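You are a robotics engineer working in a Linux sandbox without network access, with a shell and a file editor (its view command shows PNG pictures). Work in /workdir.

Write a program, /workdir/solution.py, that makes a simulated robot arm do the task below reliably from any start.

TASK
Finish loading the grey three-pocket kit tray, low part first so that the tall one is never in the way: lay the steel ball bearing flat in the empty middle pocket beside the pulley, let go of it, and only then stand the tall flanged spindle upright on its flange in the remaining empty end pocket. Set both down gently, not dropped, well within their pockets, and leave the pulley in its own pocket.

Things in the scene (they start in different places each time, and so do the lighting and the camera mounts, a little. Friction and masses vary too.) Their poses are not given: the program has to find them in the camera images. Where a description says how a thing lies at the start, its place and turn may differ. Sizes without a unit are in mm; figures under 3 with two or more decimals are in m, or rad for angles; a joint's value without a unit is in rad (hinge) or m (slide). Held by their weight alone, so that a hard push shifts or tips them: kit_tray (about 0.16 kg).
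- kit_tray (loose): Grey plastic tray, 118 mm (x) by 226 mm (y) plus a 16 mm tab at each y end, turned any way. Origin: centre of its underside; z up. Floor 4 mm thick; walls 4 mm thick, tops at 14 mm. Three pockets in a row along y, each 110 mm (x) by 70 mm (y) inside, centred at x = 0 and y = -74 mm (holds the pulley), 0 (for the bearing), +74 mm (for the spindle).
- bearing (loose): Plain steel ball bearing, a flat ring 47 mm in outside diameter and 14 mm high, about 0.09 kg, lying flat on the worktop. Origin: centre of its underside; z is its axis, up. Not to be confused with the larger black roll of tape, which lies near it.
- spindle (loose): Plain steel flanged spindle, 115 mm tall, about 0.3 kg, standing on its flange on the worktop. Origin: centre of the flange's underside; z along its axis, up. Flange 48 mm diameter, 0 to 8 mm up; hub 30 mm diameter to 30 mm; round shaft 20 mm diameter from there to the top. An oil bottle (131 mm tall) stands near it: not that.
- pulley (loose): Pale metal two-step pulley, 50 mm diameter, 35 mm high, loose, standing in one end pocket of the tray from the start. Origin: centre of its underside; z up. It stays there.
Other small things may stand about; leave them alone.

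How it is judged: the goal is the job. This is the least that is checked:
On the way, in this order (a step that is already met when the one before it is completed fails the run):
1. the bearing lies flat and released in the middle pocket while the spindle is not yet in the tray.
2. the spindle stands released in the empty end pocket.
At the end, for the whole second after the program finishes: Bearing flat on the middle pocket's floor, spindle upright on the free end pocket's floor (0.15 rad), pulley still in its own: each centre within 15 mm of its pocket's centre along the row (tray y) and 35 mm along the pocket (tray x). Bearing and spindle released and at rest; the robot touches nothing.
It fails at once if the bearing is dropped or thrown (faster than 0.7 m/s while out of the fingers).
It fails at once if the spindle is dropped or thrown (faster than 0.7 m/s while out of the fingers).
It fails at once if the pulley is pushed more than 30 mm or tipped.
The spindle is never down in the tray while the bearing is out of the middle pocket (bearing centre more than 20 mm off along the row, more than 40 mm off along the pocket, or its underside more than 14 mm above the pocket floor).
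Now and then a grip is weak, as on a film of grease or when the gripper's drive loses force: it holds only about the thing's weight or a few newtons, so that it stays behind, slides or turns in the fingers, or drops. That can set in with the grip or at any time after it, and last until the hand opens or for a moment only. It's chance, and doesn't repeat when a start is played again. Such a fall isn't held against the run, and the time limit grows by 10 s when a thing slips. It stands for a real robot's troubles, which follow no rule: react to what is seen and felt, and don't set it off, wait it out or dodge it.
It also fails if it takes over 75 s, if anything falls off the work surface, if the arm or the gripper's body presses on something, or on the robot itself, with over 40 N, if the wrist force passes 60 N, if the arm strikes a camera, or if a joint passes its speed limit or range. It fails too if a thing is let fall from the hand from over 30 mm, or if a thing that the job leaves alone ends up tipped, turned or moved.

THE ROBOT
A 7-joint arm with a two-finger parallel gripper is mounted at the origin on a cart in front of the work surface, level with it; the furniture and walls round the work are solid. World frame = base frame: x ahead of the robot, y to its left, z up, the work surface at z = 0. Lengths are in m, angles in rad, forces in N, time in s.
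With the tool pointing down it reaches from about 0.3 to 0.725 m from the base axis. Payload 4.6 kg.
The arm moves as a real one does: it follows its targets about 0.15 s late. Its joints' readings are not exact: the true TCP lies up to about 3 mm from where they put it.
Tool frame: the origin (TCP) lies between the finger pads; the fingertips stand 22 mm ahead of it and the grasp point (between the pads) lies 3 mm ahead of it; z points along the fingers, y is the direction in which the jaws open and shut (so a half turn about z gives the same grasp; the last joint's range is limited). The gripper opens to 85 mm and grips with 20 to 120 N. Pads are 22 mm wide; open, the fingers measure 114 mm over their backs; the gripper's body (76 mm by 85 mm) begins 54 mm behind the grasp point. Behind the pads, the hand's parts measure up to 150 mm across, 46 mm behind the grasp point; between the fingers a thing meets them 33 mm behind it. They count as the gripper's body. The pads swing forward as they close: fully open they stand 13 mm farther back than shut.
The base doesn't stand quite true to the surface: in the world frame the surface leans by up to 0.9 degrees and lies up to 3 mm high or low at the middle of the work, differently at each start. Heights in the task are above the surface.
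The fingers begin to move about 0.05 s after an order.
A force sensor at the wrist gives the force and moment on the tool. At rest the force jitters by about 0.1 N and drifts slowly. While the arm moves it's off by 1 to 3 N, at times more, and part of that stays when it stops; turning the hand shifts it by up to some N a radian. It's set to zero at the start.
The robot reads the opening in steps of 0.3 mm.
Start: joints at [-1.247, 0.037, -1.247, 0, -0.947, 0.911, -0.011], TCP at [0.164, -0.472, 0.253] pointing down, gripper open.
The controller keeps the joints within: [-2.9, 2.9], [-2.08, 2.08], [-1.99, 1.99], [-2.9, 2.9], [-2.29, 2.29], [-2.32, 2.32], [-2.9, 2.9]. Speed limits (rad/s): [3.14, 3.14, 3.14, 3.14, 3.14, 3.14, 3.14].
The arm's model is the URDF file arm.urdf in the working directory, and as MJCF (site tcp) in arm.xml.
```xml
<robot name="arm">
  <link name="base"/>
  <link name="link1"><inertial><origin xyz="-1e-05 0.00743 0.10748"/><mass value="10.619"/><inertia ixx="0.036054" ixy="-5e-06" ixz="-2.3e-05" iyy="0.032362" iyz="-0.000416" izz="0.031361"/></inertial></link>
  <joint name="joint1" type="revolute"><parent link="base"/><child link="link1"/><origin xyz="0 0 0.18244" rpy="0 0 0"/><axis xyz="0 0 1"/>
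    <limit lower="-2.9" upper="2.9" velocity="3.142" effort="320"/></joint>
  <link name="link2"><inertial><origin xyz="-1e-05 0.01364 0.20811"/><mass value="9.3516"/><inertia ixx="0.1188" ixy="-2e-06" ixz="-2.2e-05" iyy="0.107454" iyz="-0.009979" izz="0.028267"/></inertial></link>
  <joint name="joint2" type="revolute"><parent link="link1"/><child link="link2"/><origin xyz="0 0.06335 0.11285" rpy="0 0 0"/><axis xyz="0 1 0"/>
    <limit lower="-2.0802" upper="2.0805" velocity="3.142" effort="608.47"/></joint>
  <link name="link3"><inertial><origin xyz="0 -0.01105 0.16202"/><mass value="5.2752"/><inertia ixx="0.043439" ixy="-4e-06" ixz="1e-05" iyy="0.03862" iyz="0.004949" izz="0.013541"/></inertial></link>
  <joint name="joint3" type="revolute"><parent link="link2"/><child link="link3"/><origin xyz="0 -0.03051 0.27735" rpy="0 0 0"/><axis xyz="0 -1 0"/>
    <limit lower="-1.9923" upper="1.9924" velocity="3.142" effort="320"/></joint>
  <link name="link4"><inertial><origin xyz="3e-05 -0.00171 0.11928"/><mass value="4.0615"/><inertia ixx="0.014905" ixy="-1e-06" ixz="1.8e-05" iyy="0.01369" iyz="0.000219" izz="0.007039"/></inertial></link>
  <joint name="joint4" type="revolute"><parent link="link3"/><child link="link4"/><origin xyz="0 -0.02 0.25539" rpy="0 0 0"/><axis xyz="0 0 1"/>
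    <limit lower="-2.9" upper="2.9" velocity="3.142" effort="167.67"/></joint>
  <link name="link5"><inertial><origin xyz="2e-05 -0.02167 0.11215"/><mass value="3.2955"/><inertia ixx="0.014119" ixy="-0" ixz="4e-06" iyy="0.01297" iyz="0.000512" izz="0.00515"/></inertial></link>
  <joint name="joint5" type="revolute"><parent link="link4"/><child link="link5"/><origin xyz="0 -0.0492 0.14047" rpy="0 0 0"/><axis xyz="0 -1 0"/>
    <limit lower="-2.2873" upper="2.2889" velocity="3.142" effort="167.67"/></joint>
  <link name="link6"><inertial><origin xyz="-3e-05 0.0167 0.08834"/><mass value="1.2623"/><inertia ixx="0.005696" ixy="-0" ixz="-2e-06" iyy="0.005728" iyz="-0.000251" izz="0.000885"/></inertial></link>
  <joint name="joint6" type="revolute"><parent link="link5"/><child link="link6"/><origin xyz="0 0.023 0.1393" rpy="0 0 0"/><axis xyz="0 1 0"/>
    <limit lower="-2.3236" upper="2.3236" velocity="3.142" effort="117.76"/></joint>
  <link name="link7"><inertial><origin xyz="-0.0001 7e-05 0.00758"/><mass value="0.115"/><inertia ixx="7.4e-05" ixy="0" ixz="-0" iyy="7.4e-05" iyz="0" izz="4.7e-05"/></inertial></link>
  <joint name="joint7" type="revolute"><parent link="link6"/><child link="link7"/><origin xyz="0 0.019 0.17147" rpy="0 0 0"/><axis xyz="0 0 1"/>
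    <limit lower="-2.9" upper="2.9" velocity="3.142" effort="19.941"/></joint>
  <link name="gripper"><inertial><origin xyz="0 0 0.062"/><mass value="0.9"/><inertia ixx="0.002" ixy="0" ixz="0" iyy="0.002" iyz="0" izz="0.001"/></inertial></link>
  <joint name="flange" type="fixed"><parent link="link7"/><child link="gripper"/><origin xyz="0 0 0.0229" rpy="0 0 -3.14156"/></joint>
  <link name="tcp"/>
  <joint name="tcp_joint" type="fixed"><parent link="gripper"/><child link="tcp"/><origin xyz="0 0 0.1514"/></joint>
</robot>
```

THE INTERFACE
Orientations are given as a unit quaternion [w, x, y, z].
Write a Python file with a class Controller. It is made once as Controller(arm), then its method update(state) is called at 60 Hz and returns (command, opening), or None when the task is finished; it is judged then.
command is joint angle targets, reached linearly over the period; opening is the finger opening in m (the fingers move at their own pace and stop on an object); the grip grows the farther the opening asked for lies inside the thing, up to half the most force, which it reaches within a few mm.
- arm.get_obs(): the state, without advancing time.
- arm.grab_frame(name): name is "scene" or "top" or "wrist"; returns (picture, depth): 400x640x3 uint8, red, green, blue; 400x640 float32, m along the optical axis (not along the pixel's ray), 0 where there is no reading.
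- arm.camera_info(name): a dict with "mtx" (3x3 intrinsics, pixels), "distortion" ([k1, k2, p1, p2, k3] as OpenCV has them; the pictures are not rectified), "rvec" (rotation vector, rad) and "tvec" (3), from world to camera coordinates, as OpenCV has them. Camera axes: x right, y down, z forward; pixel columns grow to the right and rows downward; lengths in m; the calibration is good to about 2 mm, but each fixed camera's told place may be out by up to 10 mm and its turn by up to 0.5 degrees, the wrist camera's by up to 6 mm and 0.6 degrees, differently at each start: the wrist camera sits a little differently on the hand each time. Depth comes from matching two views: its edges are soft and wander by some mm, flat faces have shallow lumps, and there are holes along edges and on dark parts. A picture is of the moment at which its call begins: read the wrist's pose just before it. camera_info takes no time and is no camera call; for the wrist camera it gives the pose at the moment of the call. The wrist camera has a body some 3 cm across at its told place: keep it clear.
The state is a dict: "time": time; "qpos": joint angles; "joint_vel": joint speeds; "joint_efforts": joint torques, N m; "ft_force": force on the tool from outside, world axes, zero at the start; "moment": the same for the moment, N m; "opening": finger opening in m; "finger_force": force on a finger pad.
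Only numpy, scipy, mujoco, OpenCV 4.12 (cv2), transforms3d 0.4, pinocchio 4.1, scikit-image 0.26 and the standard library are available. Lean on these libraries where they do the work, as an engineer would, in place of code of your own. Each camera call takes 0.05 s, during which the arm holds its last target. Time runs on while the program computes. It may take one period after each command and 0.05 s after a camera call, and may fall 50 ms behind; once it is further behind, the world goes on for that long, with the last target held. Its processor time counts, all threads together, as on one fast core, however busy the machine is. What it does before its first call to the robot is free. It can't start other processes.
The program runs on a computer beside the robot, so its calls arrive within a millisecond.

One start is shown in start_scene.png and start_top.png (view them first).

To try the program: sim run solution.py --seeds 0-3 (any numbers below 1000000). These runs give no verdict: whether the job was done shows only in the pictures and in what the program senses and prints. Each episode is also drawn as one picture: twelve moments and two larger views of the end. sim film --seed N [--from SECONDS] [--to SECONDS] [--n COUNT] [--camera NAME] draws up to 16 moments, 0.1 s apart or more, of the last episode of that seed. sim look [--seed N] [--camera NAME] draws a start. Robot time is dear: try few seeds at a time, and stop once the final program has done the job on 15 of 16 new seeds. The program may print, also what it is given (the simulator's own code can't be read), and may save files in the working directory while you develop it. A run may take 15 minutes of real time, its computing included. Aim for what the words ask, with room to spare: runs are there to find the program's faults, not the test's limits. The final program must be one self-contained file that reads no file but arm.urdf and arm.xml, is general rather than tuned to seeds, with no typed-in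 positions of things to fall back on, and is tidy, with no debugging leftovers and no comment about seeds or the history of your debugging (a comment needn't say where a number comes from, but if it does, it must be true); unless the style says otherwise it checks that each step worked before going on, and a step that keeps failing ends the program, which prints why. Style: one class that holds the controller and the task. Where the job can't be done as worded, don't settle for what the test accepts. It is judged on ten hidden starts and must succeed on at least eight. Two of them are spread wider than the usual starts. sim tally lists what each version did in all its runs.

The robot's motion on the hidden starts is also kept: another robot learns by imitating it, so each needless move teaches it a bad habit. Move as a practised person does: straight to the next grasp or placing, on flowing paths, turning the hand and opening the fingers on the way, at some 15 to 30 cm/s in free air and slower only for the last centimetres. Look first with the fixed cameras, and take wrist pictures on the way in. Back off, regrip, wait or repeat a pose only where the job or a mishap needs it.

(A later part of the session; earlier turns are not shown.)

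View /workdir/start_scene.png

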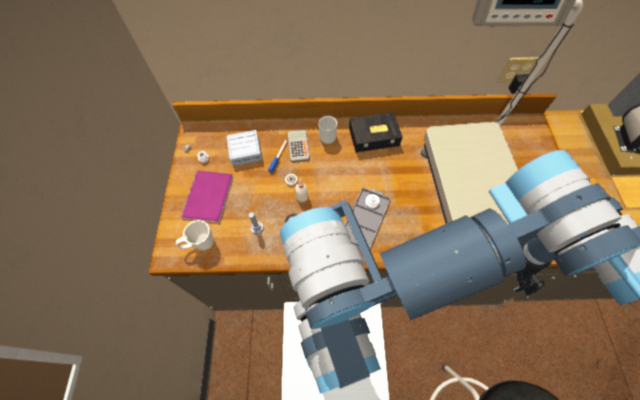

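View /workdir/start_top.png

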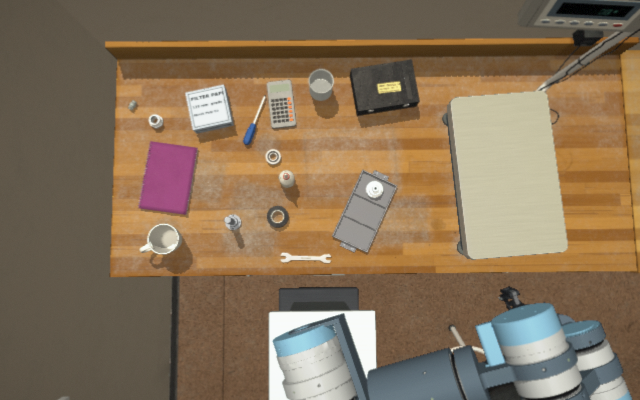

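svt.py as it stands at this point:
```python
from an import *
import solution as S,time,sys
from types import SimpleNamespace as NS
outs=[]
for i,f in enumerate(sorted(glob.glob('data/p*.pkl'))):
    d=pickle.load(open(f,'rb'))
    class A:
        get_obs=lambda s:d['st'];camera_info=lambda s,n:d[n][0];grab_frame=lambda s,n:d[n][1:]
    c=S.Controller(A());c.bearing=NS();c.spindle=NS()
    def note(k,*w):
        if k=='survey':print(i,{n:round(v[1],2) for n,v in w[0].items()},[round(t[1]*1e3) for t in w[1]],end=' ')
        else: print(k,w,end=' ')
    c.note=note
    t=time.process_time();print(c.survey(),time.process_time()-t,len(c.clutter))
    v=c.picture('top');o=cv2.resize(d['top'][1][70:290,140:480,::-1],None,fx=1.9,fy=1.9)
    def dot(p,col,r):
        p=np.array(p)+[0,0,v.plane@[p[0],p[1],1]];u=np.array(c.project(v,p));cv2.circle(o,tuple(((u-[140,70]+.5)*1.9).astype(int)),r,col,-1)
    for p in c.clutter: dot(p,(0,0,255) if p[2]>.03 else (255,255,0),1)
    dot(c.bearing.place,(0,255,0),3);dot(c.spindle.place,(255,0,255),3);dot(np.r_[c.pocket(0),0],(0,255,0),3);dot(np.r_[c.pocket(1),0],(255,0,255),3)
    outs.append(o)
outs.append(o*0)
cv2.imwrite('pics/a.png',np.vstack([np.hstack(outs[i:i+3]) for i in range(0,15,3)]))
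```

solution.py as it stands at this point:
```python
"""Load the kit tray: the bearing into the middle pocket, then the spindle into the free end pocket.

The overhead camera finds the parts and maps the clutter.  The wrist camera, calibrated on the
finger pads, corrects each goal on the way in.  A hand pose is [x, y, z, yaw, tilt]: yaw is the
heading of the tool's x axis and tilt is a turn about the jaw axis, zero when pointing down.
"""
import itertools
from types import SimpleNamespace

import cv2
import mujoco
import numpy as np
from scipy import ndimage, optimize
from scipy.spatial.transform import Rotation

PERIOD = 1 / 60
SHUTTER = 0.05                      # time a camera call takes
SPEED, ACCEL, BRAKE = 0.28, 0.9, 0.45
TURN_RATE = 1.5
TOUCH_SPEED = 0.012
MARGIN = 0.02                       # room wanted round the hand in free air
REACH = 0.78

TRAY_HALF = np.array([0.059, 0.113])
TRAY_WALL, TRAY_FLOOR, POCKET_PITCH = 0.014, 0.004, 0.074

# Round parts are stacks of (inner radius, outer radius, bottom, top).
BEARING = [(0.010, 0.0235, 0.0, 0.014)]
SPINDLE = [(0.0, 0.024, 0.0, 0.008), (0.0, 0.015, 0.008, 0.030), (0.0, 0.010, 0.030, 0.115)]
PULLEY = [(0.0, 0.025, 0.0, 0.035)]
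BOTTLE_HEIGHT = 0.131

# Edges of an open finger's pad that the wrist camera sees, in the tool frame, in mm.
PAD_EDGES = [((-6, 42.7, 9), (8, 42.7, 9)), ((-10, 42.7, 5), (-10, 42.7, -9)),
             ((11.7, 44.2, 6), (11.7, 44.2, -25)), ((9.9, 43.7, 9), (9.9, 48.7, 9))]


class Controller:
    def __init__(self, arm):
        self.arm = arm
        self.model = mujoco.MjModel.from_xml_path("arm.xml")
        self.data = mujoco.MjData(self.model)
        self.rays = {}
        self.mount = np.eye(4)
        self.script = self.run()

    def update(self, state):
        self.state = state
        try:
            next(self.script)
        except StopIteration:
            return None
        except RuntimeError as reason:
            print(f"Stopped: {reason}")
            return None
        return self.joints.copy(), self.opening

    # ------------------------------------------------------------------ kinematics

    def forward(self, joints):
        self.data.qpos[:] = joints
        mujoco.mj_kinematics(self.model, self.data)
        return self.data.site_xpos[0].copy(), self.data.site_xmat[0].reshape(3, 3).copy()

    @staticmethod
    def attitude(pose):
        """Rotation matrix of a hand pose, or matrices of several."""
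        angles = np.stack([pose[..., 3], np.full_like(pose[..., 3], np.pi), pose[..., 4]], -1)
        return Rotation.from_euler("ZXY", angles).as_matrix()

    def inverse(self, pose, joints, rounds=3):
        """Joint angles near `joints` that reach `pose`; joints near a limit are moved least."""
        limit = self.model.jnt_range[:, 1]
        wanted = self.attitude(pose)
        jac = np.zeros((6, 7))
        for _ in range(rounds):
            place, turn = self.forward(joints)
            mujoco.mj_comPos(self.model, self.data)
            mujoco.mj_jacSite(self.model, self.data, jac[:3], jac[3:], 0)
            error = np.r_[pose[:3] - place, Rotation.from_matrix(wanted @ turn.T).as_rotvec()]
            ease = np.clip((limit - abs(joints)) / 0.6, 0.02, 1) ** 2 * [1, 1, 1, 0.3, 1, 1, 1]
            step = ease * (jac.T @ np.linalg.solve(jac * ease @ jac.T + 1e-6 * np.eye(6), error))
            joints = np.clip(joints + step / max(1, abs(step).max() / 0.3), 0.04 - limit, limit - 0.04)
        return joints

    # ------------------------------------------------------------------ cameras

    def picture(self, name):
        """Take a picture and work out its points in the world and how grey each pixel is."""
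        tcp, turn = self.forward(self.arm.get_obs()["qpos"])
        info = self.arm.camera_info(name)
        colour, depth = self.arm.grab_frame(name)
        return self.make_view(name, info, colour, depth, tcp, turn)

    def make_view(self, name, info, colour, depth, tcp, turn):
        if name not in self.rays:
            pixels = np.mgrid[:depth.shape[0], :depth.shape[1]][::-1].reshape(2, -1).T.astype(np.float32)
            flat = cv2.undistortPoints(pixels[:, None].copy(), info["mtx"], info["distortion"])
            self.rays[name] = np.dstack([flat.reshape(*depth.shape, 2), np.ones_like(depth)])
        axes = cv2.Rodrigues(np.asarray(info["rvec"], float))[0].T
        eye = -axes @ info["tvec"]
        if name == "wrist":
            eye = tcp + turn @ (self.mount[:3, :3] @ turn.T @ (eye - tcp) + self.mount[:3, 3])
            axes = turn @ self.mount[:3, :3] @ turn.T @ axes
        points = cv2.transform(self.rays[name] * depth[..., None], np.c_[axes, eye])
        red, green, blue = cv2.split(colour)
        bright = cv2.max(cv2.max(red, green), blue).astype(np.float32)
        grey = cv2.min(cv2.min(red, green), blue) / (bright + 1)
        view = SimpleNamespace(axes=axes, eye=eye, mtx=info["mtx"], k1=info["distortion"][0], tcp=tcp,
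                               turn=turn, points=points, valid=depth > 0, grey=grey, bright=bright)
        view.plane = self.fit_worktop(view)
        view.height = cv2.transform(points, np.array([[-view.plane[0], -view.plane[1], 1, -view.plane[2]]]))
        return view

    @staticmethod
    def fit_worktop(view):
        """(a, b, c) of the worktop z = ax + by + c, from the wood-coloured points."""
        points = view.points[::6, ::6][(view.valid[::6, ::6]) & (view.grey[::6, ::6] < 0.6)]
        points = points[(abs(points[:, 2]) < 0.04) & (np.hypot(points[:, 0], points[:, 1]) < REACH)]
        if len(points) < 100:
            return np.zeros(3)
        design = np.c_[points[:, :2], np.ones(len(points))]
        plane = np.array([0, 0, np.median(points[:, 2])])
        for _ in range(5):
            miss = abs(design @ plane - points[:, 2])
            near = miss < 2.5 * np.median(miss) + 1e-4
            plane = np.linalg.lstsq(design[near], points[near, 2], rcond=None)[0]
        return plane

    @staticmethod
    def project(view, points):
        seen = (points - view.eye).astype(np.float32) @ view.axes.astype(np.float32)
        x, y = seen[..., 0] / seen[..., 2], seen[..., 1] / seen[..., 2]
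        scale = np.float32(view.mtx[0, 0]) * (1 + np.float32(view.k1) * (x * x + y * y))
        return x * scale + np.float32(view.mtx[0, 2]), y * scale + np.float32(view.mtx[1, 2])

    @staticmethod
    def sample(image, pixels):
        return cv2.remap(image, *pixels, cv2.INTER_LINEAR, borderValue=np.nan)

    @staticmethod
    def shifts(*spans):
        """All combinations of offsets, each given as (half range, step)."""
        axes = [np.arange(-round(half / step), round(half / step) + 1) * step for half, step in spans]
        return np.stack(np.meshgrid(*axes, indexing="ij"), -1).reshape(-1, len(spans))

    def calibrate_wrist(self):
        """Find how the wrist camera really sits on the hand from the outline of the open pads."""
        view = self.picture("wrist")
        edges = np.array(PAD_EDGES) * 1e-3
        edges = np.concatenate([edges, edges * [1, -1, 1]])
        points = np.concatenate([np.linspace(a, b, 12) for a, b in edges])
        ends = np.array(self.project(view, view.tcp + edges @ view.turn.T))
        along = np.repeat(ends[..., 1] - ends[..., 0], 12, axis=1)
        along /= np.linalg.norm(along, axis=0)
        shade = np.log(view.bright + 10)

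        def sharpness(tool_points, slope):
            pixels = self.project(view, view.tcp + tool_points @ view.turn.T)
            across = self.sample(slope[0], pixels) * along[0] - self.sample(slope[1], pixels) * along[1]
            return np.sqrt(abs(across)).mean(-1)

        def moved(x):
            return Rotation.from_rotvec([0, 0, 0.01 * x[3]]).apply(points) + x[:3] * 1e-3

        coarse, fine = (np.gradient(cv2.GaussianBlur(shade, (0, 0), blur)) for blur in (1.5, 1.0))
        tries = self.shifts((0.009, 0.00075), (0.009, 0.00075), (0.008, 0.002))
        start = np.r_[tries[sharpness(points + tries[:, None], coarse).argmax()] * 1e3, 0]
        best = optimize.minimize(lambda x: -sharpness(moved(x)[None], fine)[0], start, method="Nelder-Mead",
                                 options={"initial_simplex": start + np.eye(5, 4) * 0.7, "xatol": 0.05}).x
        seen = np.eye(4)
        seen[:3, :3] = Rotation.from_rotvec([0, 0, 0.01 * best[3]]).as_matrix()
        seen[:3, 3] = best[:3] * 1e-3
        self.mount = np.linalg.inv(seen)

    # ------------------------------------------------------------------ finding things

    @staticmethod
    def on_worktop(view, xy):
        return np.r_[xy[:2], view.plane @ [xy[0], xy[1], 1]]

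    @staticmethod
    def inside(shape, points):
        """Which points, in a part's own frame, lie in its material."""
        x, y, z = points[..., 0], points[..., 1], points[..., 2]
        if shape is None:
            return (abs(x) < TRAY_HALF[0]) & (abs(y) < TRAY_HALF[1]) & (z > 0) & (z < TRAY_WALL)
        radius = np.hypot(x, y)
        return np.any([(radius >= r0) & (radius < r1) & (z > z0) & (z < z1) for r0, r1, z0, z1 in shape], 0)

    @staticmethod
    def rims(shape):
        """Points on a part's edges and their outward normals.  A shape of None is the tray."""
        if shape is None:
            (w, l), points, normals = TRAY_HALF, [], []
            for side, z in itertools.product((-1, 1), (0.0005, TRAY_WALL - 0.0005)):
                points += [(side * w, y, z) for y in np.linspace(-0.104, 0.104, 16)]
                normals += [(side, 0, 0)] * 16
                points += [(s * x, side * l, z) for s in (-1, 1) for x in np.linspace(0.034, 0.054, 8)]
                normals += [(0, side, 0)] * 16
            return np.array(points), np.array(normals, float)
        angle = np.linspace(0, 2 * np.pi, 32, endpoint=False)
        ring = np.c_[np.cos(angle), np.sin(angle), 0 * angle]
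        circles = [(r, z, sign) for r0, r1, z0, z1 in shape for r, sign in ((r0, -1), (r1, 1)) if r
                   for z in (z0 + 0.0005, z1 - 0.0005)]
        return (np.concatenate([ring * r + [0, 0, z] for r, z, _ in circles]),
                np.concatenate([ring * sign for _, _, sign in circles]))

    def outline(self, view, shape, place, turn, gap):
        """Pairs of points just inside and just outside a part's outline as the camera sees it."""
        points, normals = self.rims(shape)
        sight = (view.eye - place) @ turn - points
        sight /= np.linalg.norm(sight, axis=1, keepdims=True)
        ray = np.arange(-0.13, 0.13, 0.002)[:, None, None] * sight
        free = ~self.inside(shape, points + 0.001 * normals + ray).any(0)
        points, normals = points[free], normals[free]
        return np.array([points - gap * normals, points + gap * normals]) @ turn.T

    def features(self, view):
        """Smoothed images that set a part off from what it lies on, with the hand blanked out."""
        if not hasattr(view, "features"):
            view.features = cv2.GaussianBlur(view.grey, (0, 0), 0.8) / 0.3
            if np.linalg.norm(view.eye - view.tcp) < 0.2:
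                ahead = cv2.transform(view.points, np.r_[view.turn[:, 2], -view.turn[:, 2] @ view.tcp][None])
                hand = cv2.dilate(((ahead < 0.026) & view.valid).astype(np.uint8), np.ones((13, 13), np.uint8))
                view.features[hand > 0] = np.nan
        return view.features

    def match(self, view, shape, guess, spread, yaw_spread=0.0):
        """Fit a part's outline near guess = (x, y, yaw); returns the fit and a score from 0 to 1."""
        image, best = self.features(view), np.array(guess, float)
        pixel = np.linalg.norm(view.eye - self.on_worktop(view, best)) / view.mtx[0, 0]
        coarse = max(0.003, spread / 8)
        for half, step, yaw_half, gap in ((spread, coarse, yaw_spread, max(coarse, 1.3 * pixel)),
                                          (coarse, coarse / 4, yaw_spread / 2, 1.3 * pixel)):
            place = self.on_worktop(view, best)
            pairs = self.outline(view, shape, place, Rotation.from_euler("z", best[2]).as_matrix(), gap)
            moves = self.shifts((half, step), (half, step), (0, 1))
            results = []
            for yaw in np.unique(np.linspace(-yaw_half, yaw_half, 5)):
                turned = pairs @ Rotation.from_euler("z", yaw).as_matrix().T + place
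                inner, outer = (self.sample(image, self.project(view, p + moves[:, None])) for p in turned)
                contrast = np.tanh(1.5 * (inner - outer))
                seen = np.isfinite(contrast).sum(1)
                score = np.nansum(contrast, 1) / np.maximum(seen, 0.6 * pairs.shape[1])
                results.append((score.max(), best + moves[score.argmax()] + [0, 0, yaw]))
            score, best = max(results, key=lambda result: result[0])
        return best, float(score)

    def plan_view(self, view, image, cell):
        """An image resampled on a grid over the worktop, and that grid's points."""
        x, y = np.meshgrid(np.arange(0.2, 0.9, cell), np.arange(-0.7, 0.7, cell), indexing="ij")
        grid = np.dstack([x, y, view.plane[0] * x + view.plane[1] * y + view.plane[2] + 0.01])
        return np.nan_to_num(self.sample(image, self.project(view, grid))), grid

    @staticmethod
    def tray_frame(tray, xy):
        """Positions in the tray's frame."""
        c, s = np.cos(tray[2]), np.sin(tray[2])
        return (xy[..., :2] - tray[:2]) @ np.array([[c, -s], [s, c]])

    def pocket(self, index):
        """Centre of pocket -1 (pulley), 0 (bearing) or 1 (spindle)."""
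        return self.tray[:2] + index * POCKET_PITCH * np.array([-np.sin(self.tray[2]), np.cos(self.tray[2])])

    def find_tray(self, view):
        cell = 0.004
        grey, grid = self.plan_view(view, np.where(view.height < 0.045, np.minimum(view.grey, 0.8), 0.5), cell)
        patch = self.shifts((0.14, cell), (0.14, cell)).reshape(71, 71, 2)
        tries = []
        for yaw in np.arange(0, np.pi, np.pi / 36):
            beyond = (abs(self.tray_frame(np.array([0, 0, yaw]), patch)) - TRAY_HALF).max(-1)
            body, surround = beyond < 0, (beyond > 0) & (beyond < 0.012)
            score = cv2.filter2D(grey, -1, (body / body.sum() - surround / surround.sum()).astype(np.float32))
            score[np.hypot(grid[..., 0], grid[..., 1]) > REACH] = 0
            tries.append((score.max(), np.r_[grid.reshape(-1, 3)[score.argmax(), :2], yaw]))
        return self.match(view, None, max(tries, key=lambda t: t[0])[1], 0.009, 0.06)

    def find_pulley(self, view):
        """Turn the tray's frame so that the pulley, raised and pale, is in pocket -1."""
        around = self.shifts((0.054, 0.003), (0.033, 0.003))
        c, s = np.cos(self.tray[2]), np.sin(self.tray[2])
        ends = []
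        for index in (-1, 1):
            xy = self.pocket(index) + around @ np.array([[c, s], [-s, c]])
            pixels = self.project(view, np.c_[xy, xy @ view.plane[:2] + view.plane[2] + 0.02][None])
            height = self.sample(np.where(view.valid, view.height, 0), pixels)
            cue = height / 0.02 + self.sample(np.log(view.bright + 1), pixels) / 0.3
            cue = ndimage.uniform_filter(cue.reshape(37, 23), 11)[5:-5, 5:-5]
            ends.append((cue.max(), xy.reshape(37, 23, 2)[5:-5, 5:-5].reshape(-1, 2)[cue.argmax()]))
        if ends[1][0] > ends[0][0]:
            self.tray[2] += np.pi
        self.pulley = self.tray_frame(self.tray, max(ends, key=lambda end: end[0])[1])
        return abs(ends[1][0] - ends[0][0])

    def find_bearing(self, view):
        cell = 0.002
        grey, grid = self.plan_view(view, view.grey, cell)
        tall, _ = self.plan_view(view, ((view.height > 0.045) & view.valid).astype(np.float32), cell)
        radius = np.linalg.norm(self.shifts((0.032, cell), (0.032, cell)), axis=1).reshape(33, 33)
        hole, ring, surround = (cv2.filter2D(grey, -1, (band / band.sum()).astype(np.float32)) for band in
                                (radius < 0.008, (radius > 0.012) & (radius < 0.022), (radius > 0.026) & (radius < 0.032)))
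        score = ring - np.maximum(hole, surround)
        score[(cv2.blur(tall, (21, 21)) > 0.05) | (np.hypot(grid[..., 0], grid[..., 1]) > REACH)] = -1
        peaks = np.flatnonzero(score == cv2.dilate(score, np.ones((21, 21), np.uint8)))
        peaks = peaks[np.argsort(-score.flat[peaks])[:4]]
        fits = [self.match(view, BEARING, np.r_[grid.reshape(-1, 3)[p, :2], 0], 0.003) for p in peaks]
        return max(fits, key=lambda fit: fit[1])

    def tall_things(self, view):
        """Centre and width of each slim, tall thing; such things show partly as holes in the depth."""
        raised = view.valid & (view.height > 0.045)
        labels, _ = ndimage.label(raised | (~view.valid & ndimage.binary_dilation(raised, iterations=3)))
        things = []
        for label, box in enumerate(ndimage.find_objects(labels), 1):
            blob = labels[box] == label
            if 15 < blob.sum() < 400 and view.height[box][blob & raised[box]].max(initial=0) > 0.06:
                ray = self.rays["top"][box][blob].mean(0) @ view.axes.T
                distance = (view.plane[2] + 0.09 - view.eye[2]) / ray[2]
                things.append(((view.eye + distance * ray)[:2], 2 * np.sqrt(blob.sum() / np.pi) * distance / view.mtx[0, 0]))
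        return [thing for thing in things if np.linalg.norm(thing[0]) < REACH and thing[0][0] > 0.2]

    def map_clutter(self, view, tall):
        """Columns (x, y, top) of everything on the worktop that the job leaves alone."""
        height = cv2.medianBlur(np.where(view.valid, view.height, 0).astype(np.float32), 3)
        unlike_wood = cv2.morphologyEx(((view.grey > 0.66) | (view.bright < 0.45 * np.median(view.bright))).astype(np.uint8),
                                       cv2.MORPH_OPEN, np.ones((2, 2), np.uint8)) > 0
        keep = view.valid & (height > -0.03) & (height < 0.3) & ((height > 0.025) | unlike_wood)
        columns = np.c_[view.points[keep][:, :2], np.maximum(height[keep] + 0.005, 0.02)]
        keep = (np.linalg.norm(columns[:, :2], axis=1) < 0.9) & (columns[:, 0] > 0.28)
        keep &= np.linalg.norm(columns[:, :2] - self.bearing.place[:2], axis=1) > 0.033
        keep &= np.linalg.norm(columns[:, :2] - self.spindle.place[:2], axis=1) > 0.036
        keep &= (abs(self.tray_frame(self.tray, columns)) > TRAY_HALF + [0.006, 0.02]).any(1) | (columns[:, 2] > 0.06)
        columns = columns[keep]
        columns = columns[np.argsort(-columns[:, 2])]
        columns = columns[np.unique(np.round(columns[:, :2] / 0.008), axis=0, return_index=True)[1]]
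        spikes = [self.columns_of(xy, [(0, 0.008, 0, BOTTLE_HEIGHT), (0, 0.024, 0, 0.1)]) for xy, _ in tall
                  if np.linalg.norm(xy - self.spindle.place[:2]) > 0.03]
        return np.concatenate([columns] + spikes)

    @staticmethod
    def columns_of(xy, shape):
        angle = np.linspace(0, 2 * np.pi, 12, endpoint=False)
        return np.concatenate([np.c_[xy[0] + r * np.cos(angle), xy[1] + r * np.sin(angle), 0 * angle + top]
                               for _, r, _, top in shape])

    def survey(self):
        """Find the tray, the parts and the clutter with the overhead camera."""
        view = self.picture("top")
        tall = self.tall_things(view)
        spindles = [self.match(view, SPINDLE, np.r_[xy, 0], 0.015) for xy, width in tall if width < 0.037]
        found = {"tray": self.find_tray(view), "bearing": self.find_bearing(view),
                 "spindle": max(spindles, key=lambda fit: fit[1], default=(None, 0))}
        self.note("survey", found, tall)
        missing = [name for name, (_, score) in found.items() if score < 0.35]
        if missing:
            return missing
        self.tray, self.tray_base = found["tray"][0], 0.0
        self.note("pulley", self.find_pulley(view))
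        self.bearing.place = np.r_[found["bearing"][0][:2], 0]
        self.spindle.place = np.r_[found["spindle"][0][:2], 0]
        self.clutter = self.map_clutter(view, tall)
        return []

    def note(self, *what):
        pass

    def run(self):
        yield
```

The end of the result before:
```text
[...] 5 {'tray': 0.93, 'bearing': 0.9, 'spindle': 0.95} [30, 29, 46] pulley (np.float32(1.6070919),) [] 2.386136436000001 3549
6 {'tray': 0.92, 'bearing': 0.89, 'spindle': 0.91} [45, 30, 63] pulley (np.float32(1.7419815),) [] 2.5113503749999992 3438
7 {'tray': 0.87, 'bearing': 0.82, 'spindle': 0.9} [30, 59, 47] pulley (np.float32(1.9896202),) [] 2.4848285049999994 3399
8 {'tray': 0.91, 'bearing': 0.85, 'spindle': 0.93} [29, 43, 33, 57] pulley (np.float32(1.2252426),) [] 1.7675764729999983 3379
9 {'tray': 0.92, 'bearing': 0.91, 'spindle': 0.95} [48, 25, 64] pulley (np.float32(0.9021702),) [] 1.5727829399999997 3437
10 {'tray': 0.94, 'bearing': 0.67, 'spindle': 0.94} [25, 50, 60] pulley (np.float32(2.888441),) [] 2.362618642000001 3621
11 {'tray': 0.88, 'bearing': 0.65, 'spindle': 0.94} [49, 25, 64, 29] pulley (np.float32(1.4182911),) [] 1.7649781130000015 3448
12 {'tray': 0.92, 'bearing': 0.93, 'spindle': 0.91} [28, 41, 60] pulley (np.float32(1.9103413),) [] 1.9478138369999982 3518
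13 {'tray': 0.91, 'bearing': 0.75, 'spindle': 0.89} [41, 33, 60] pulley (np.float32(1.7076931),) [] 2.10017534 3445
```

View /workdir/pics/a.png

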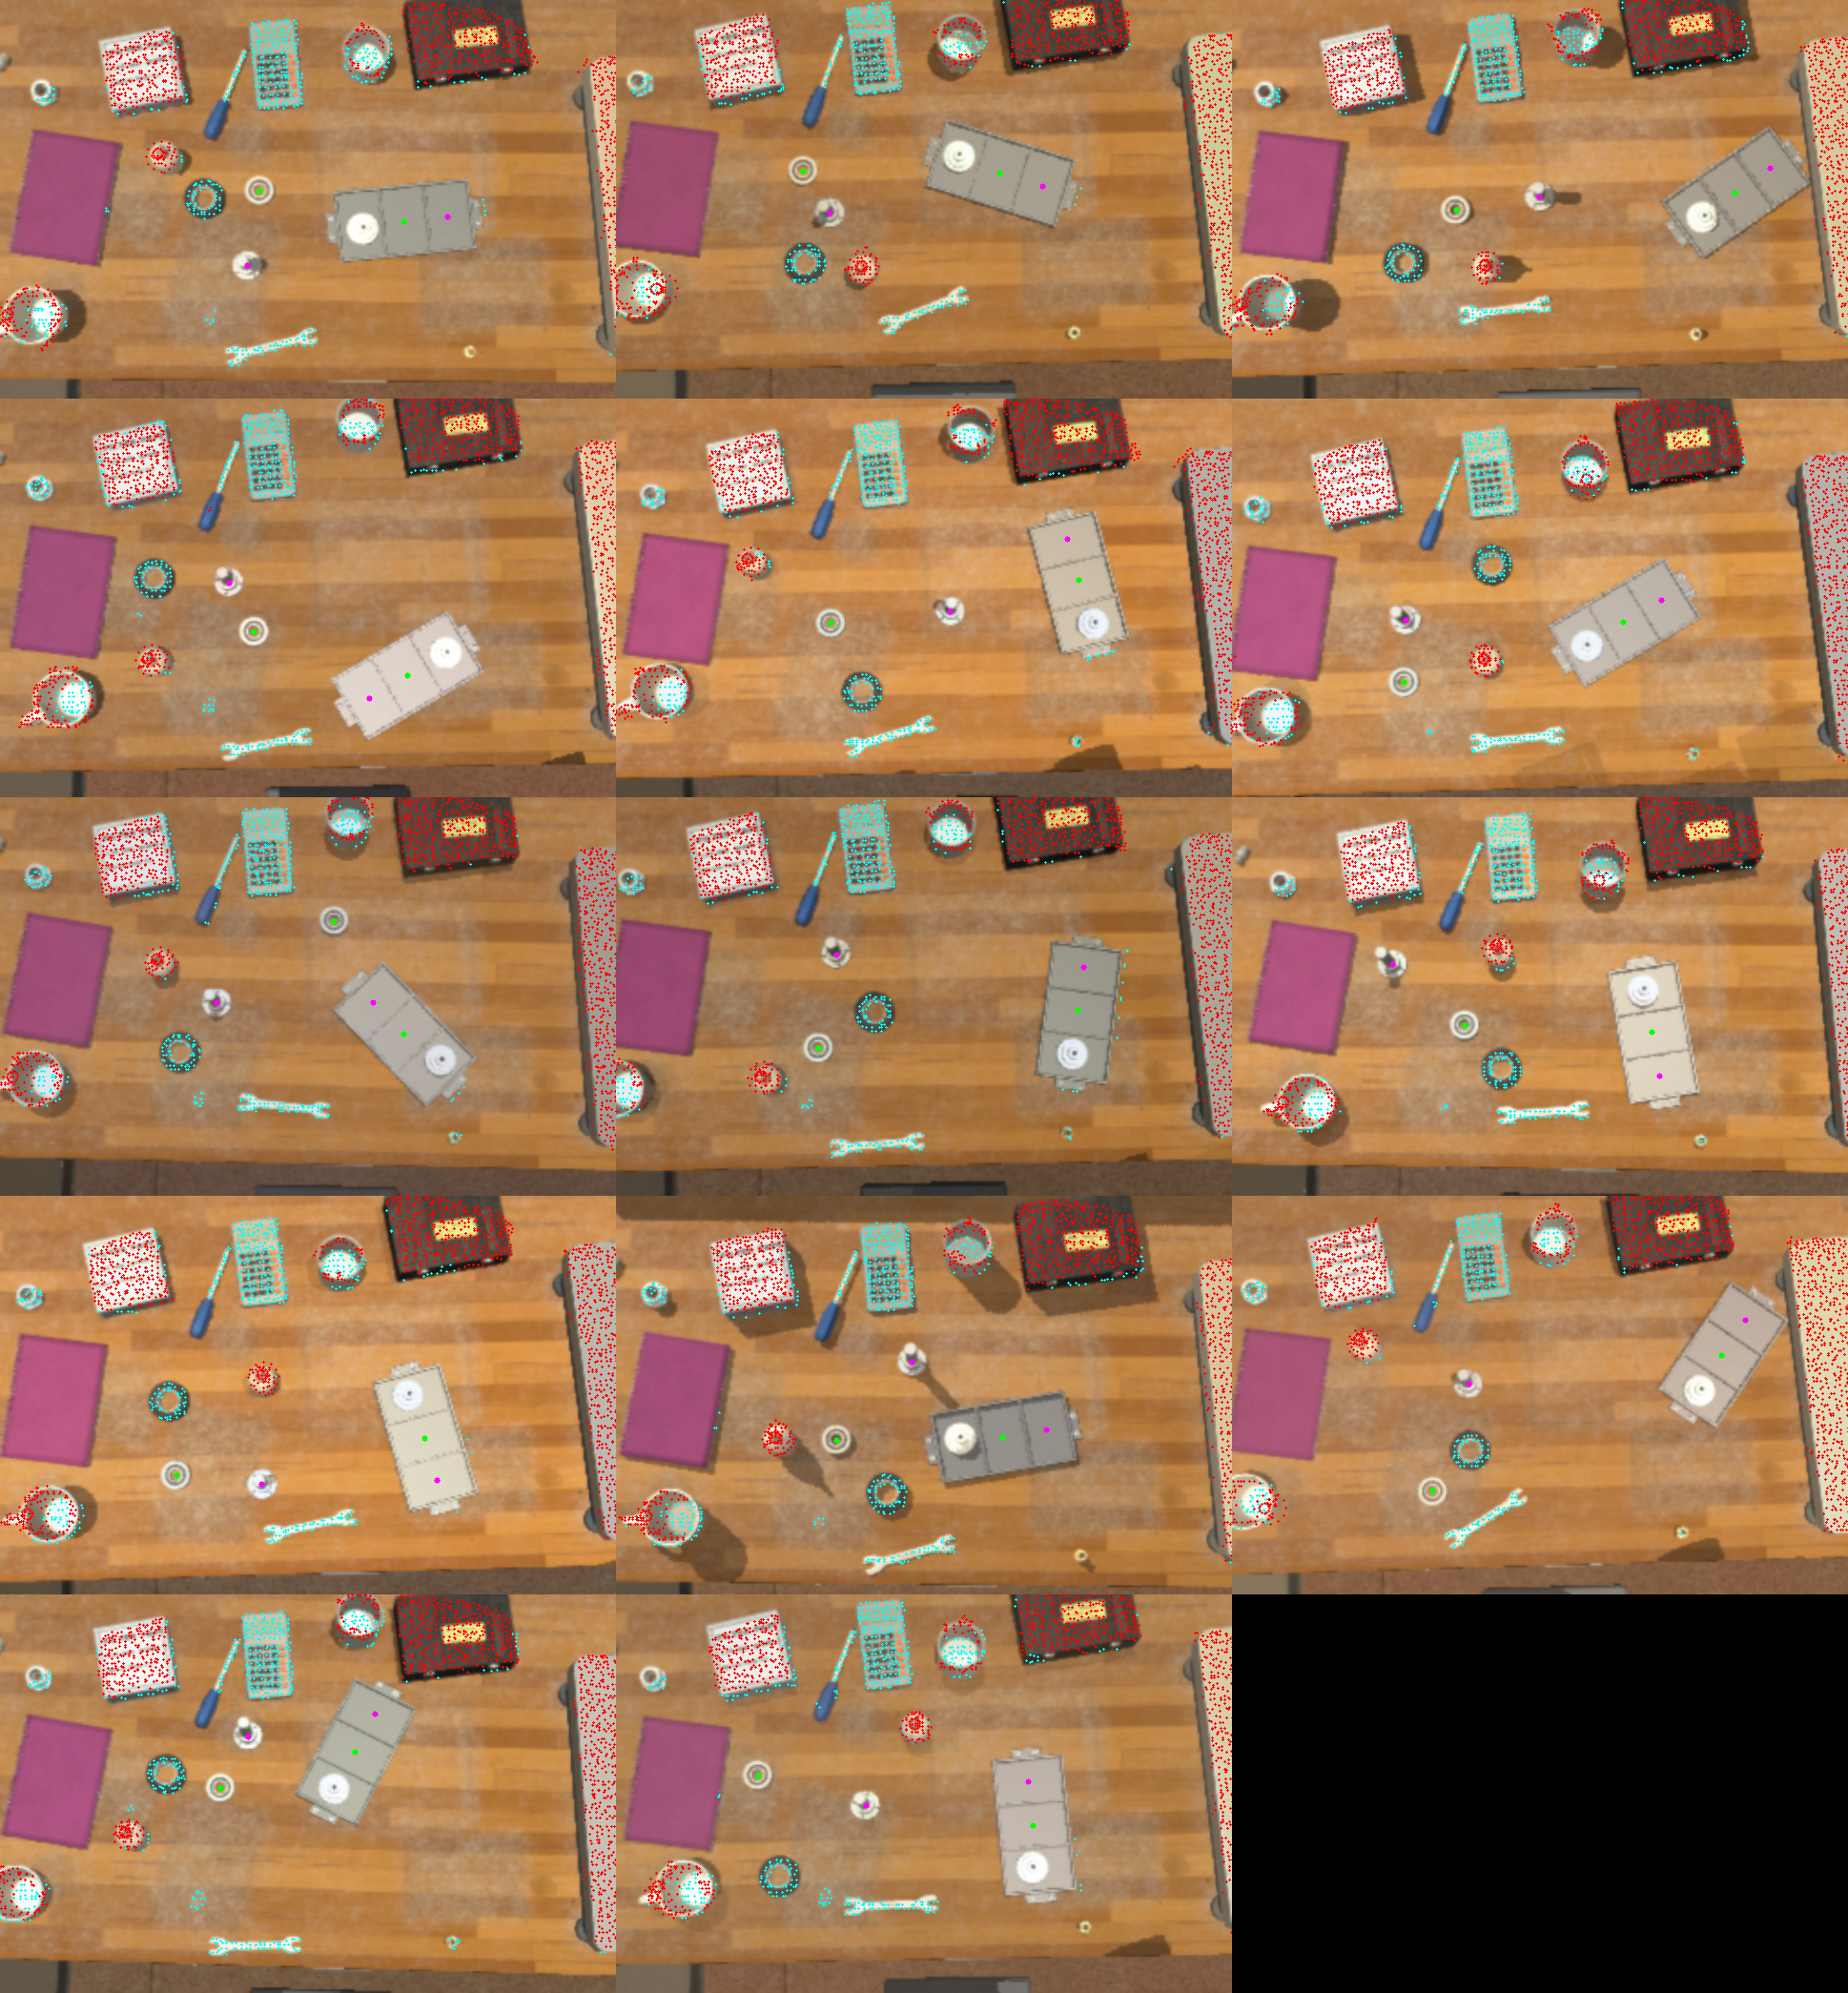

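```bash
cd /workdir; python - <<'E'
s=open('solution.py').read()
s=s[:s.index("    def note(self")]
s=s.replace('''        seen = (points - view.eye).astype(np.float32) @ view.axes.astype(np.float32)
        x, y =''','''        seen = cv2.transform(points.reshape(1, -1, 3).astype(np.float32), np.c_[view.axes.T, -view.eye @ view.axes])
        seen = seen.reshape(points.shape)
        x, y =''')
s=s.replace('''        self.arm = arm
''','''        cv2.setNumThreads(1)
        self.arm = arm
''')
s=s.replace('''        self.script =''','''        self.bearing = SimpleNamespace(name="bearing", shape=BEARING, width=0.047, grip=0.022, pocket=0)
        self.spindle = SimpleNamespace(name="spindle", shape=SPINDLE, width=0.020, grip=0.095, pocket=1)
        self.held = None
        self.script =''')
s+='''    def note(self, *what):
        pass

    # ------------------------------------------------------------------ planning

    def obstacles(self, without):
        """Columns (x, y, top) of the clutter, the tray, the pulley and the parts, leaving one part out."""
        c, s = np.cos(self.tray[2]), np.sin(self.tray[2])
        to_world = np.array([[c, s], [-s, c]])
        walls = np.array([(x, y) for x in (-0.057, 0.057) for y in np.linspace(-0.111, 0.111, 19)]
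                         + [(x, y) for x in np.linspace(-0.048, 0.048, 9) for y in (-0.111, -0.037, 0.037, 0.111)])
        columns = [self.clutter, np.c_[self.tray[:2] + walls @ to_world, np.full(len(walls), TRAY_WALL)],
                   self.columns_of(self.tray[:2] + self.pulley @ to_world, PULLEY) + [0, 0, TRAY_FLOOR]]
        columns += [self.columns_of(part.place, part.shape) for part in (self.bearing, self.spindle)
                    if part is not without]
        return np.concatenate(columns)

    @staticmethod
    def hand_boxes(opening, load=None):
        """Boxes (x0, x1, half width, front z) in the tool frame, each reaching back up the arm."""
        boxes = [(-0.012, 0.012, opening / 2 + 0.012, 0.022), (-0.016, 0.016, opening / 2 + 0.022, -0.01),
                 (-0.02, 0.02, 0.064 + 0.13 * opening, -0.03), (-0.04, 0.04, 0.044, -0.05),
                 (0.04, 0.092, 0.036, -0.1), (-0.06, 0.06, 0.06, -0.15)]
        if load:
            boxes += [(-r, r, r, load.grip - bottom) for _, r, bottom, _ in load.shape[:1]]
        return np.array(boxes, np.float32)

    def clearance(self, poses, boxes, columns):
        """Distance from the hand to the nearest column, for each pose."""
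        offset = columns[None].astype(np.float32) - poses[:, None, :3].astype(np.float32)
        index, column = np.nonzero((offset[..., 0] ** 2 + offset[..., 1] ** 2 < 0.13 ** 2) & (offset[..., 2] > -0.14))
        local = np.einsum("ni,nij->jn", offset[index, column], self.attitude(poses).astype(np.float32)[index])
        x0, x1, half, front = boxes.T[..., None]
        gaps = (np.maximum(np.maximum(x0 - local[0], local[0] - x1), 0) ** 2
                + np.maximum(abs(local[1]) - half, 0) ** 2 + np.maximum(local[2] - front, 0) ** 2)
        nearest = np.full(len(poses), 0.04 ** 2, np.float32)
        np.minimum.at(nearest, index, gaps.min(0))
        return np.sqrt(nearest)

    def yaw_costs(self, place, yaws, boxes, columns):
        """How bad each yaw is at a place: too near other things, or the last joint too far round."""
        poses = np.c_[np.tile(place, (len(yaws), 1)), yaws, 0 * yaws]
        twist = abs(yaws - np.arctan2(place[1], place[0]))
        squeeze = np.maximum(0.025 - self.clearance(poses, boxes, columns), 0) / 0.025
        return 12 * squeeze ** 2 + 0.1 * twist + 100 * (twist > 2.6)

    def choose_yaws(self, part):
        """Yaws for picking a part up and for setting it down, with little turning."""
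        columns = self.obstacles(part)
        picks = self.pose[3] + np.arange(-4.5, 4.5, 0.1)
        if part is self.bearing:    # the fingers go into the pocket, so the jaws lie along it
            skew = np.tile([-0.4, -0.2, 0, 0.2, 0.4], 6)
            puts = self.tray[2] + np.pi * (np.repeat(np.arange(-4, 2), 5) + 0.5) + skew
        else:
            skew, puts = 0, picks
        pick_cost = self.yaw_costs(part.place + [0, 0, part.grip], picks, self.hand_boxes(part.width + 0.024), columns)
        put_cost = self.yaw_costs(np.r_[self.pocket(part.pocket), TRAY_FLOOR + part.grip], puts,
                                  self.hand_boxes(part.width + 0.014), columns[columns[:, 2] > TRAY_WALL])
        cost = ((pick_cost + 0.3 * abs(picks - self.pose[3]))[:, None] + put_cost + 3 * abs(skew)
                + 0.5 * abs(picks[:, None] - puts))
        pick, put = np.unravel_index(cost.argmin(), cost.shape)
        return picks[pick], puts[put]

    @staticmethod
    def arc(start, goal, rise, drop, arch, bulge, count):
        """Straight up by `rise`, over in a rounded arch that bulges sideways, straight down by `drop`."""
        up = np.array([0, 0, 1.0, 0, 0])
        a, b = start + rise * up, goal + drop * up
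        u = np.linspace(0, 1, count)[:, None]
        across = u * u * (3 - 2 * u)
        top = max(a[2] + (arch if rise else 0), b[2] + arch)
        ease = a[2] * (1 - u) ** 3 + 3 * top * u * (1 - u) + b[2] * u ** 3
        path = a + across * (b - a)
        path[:, 2:3] = ease
        side = np.array([a[1] - b[1], b[0] - a[0]])
        path[:, :2] += 4 * bulge * across * (1 - across) * side / max(np.linalg.norm(side), 0.1)
        ends = count // 6
        return np.concatenate([np.linspace(start, a, ends, endpoint=False), path, np.linspace(b, goal, ends + 1)[1:]])

    def plan(self, goal, part, rise, drop, opening):
        """The shortest arc to the goal that keeps the hand and its load clear of everything."""
        start, boxes, columns = self.pose, self.hand_boxes(opening, self.held), self.obstacles(part)
        line = np.linspace(start[:2], goal[:2], 8)
        columns = columns[np.linalg.norm(columns[:, None, :2] - line, axis=2).min(1) < 0.2]
        extra = (0, 0.025, 0.05, 0.08, 0.115)
        shapes = [(rise + up, drop + down, arch, bulge) for up in (extra if rise else (0,)) for down in extra
                  for arch in (0.035, 0.07, 0.11, 0.16) for bulge in (0, -0.04, 0.04, -0.08, 0.08, -0.12, 0.12)]
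        low = 3 if self.held else 1     # a load is better carried round things than over them
        shapes.sort(key=lambda s: low * (s[0] + s[1] + 1.2 * s[2]) + 1.2 * abs(s[3]))
        at_ends = self.clearance(np.array([start, goal]), boxes, columns) - 0.002
        best, best_shape, tight = -np.inf, None, []
        for shape in shapes:
            path = self.arc(start, goal, *shape, 24)
            wanted = np.minimum(MARGIN, (at_ends + 0.25 * np.linalg.norm(
                path[:, None, :2] - [start[:2], goal[:2]], axis=2)).min(1))
            radius = np.linalg.norm(path[:, :2], axis=1)
            if shape[3] and (radius.min() < 0.33 or radius.max() > 0.72):
                continue
            if tight and (self.clearance(path[tight], boxes, columns) - wanted[tight]).min() <= best:
                continue
            spare = self.clearance(path, boxes, columns) - wanted
            tight = tight[-2:] + [spare.argmin()]
            if spare.min() > best:
                best, best_shape = spare.min(), shape
            if best >= 0:
                break
        self.note("plan", np.round(best_shape, 3), round(best, 4), at_ends)
        return self.arc(start, goal, *best_shape, 180)

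    @staticmethod
    def schedule(path, end_speed):
        """Drop repeated poses; give each of the rest its time and the distance still to go."""
        def lengths(poses):
            step = np.diff(poses, axis=0)
            return np.linalg.norm(step[:, :3], axis=1), np.linalg.norm(step[:, 3:], axis=1) * SPEED / TURN_RATE

        path = path[np.r_[True, np.maximum(*lengths(path)) > 1e-7]]
        linear, angular = lengths(path)
        step = np.maximum(linear, angular)
        bend = np.linalg.norm(np.diff(np.diff(path[:, :3], axis=0) / step[:, None], axis=0), axis=1) / step[1:]
        speed = np.r_[0, np.minimum(SPEED, np.sqrt(1.2 / (bend + 1e-9))), end_speed]
        to_go = np.r_[np.cumsum(step[::-1])[::-1], 0]
        for i in range(len(step)):
            speed[i + 1] = min(speed[i + 1], np.sqrt(speed[i] ** 2 + 2 * ACCEL * step[i]))
        for i in reversed(range(len(step))):
            brake = BRAKE * min(1, 0.2 + to_go[i] / 0.025)
            speed[i] = min(speed[i], np.sqrt(speed[i + 1] ** 2 + 2 * brake * step[i]))
        return path, np.r_[0, np.cumsum(2 * step / (speed[1:] + speed[:-1]))], to_go

    # ------------------------------------------------------------------ moving

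    def command(self, pose):
        self.pose = np.array(pose, float)
        self.joints = self.inverse(self.pose, self.joints)

    def tcp(self):
        return self.forward(self.state["qpos"])[0]

    def pause(self, seconds):
        until = self.state["time"] + seconds
        while self.state["time"] < until:
            yield

    def settle(self, within=0.001, patience=0.6):
        until = self.state["time"] + patience
        while np.linalg.norm(self.tcp() - self.pose[:3]) > within and self.state["time"] < until:
            yield

    def follow(self, path, goal=None, looks=(), end_speed=0.0):
        """Run along a path without stopping.

        looks: (distance to go, function of a wrist view), the farthest first.
        goal: gives the latest end pose; the path is eased towards it.
        """
        path, times, to_go = self.schedule(path, end_speed)
        looks, clock, step = list(looks), 0.0, PERIOD
        shift, rate = np.zeros(5), np.zeros(5)
        while clock < times[-1]:
            looking = bool(looks) and np.interp(clock, times, to_go) < looks[0][0]
            step += looking * SHUTTER / 2       # the target held for a picture is the one at its middle
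            clock += step
            if goal:
                rate += step * (36 * (goal() - path[-1] - shift) - 12 * rate)
                shift += step * rate
            self.command(shift + [np.interp(clock, times, values) for values in path.T])
            yield
            step = PERIOD + looking * SHUTTER / 2
            if looking:
                looks.pop(0)[1](self.picture("wrist"))

    # ------------------------------------------------------------------ the task

    def see_tray(self, view):
        fit, score = self.match(view, None, self.tray, 0.009 if self.tray_seen else 0.03, 0.04)
        self.note("see tray", score, (fit - self.tray) * 1e3, self.on_worktop(view, fit)[2] * 1e3)
        if score > 0.5:
            self.tray, self.tray_seen = fit, True
            self.tray_plane = view.plane

    def see_part(self, view, part):
        fit, score = self.match(view, part.shape, np.r_[part.place[:2], 0], 0.009 if part.seen else 0.03)
        self.note("see", part.name, score, (self.on_worktop(view, fit) - part.place) * 1e3)
        if score > 0.5:
            part.place, part.seen = self.on_worktop(view, fit), True

    def run(self):
        self.joints, self.opening = np.array(self.state["qpos"]), 0.085
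        tcp, turn = self.forward(self.joints)
        self.pose = np.r_[tcp, np.arctan2(turn[1, 0], turn[0, 0]), 0]
        self.calibrate_wrist()
        self.survey()
        self.tray_seen = False
        yield
        for part in (self.bearing, self.spindle):
            part.seen = False
            pick, put = self.choose_yaws(part)
            self.note("yaws", self.pose[3], pick, put)
            grasp = lambda: np.r_[part.place + [0, 0, part.grip], pick, 0]
            opening = part.width + 0.024
            path = self.plan(grasp(), part, 0.02 if part.pocket else 0, 0.05, opening)
            self.opening = opening
            looks = [(d, lambda view: self.see_part(view, part)) for d in (0.19, 0.13, 0.07)]
            if not self.tray_seen:
                _, _, to_go = self.schedule(path, 0)
                kept = self.schedule(path, 0)[0]
                looks.append((to_go[np.linalg.norm(kept[:, :2] - self.tray[:2], axis=1).argmin()], self.see_tray))
            yield from self.follow(path, grasp, sorted(looks, key=lambda look: -look[0]))
            yield from self.settle()
            self.opening = part.width - 0.012
            yield from self.pause(0.8)
            self.picture("wrist")
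            self.held = part

            def put_down():
                xy = self.pocket(part.pocket)
                return np.r_[xy, self.tray_plane @ np.r_[xy, 1] + TRAY_FLOOR + part.grip + 0.004, put, 0]
            path = self.plan(put_down(), part, 0.02, 0.025, part.width)
            yield from self.follow(path, put_down, [(d, self.see_tray) for d in (0.2, 0.13, 0.07)], TOUCH_SPEED)
            base = self.state["ft_force"][2]
            for i in range(70):
                self.command(self.pose - [0, 0, TOUCH_SPEED * PERIOD, 0, 0])
                yield
                if self.state["ft_force"][2] - base > 4:
                    break
            self.note("touch", i, (self.tcp() - put_down()[:3]) * 1e3 + [0, 0, 4])
            self.command(np.r_[self.pose[:2], self.tcp()[2], self.pose[3:]])
            yield from self.pause(0.3)
            self.opening = part.width + 0.014
            self.held = None
            part.place = self.pose[:3] - [0, 0, part.grip]
            yield from self.pause(0.5)
        yield from self.follow(np.linspace(self.pose, self.pose + [0, 0, 0.08, 0, 0], 50), None, [(0.04, id), (0.01, id)])
        yield from self.settle()
        self.picture("wrist")
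'''
open('solution.py','w').write(s)
E
cat > dev_tail.py <<'E'

import pickle, time, os
np.set_printoptions(precision=3, suppress=True, linewidth=200)
Base = Controller
class Controller(Base):
    def __init__(self, arm):
        super().__init__(arm); self.log=[]; self.frames=[]; self.slow=[]
    def note(self,*w):
        print(f"{self.state['time']:.2f}",*[round(x,3) if isinstance(x,float) else x for x in w])
    def make_view(self,*a):
        self.frames.append((self.state['time'],a,self.mount,getattr(self,'tray',None),getattr(self.bearing,'place',None),getattr(self.spindle,'place',None)))
        return super().make_view(*a)
    def update(self,st):
        t=time.process_time();r=super().update(st);t=time.process_time()-t
        if t>.04:self.slow.append((round(st['time'],2),round(t,3)))
        self.log.append((st,self.pose.copy(),self.opening,self.tcp()))
        if r is None:
            print('slow',self.slow)
            pickle.dump((self.log,self.frames),open(f'/workdir/data/r{time.time_ns()}.pkl','wb'))
        return r
E
cat > d.sh <<'E'
cat solution.py dev_tail.py $2 > dev.py; sim run dev.py --seeds $1
E
OPENBLAS_NUM_THREADS=1 python svt.py | head -3; time sh d.sh 1
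```

```text
0 {'tray': 0.93, 'bearing': 0.91, 'spindle': 0.87} [45, 24, 57] pulley (np.float32(2.6069717),) [] 2.211069509 3443
1 {'tray': 0.9, 'bearing': 0.89, 'spindle': 0.84} [23, 50, 60, 29] pulley (np.float32(2.1128998),) [] 2.1804060010000006 3551
2 {'tray': 0.9, 'bearing': 0.79, 'spindle': 0.91} [29, 43, 63] pulley (np.float32(2.1209583),) [] 2.1603059470000003 3369
seed 1: stopped at 11.75 s: the force at the wrist passed 60 N (11.75 s, 0.87 s of it while the program computed)
  peaks (forces smoothed over 0.04 s; joint_speed as a share of its limit): {'wrist_N': 64.92, 'joint_speed': 0.24}
  printed:
    0.00 survey {'tray': (array([ 0.57 , -0.077,  2.823]), 0.9027490615844727), 'bearing': (array([0.58 , 0.254, 0.   ]), 0.8869327363513765), 'spindle': (array([0.508, 0.21 , 0.   ]), 0.8397353677188649)} [(array([0.505, 0.21 ]), np.float64(0.026963994437916073)), (array([0.41, 0.15]), np.float64(0.04873446308155538)), (array([0.385, 0.53 ]), np.float64(0.06121378098305925))]
    0.00 pulley 1.883894
    0.98 yaws -1.236 0.964 1.252
    0.98 plan [0.    0.075 0.035 0.   ] 0.004 [0.038 0.025]
    3.12 see tray 0.852 [  5.625 -10.313  10.   ] -2.229
    3.88 see bearing 0.935 [  3.75  -13.125  -1.946]
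    4.10 see bearing 0.924 [ 0.   -0.75 -0.01]
    4.35 see bearing 0.852 [ 0.75   0.    -0.026]
    6.00 plan [0.07  0.025 0.035 0.04 ] 0.002 [0.016 0.011]
    7.38 see tray 0.037 [ 12.     9.75 -60.  ] -1.523
    7.63 see tray 0.443 [  0.    -0.75 -10.  ] -1.351
    7.85 see tray 0.617 [  0.   -1.5 -10. ] -1.444
    9.00 touch 25 [0.081 0.135 0.581]
    9.80 yaws 1.252 1.252 1.252
    9.80 plan [0.02  0.05  0.035 0.   ] 0.002 [-0.002  0.038]
    10.87 see spindle 0.713 [  3.75  -13.125  -0.588]
    11.07 see spindle 0.657 [ 0.75   0.    -0.081]
    11.35 see spindle 0.641 [ 0.     0.    -0.073]
seed 1 drawn, picture: /workdir/pics/film_15_1.png
1 run

real	1m23.380s
user	0m0.053s
sys	0m0.034s
```

View /workdir/pics/film_15_1.png

```bash
cd /workdir; sim film --seed 1 --from 10.4 --to 11.8 --n 12 --camera wrist; ls data | tail -2
```

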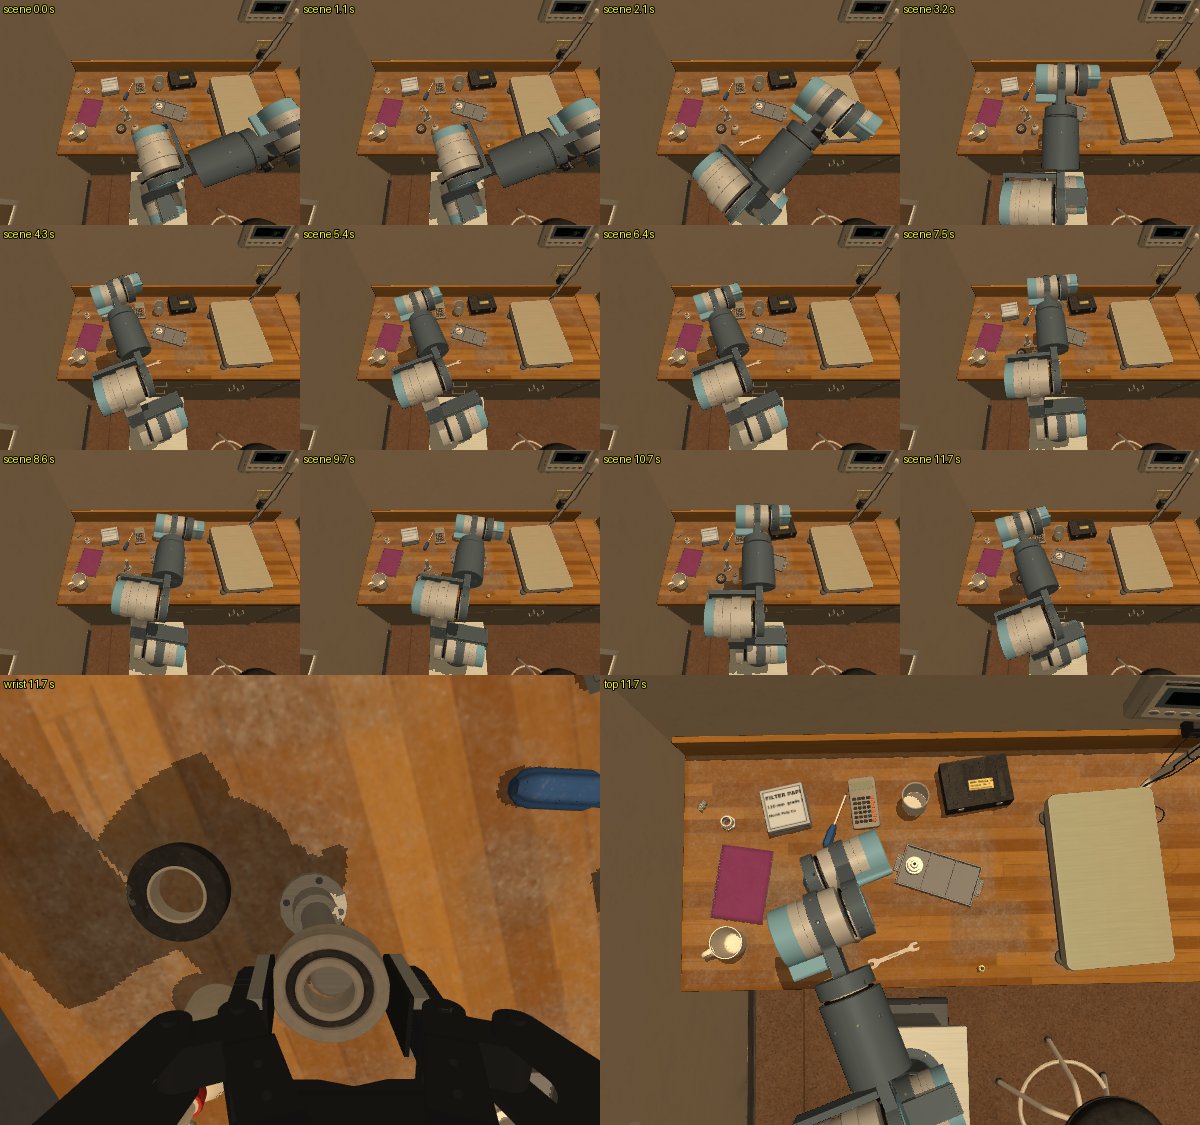

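```text
picture: /workdir/pics/part_0_1.png
p1799223031084440482.pkl
p1799223031596993862.pkl
```

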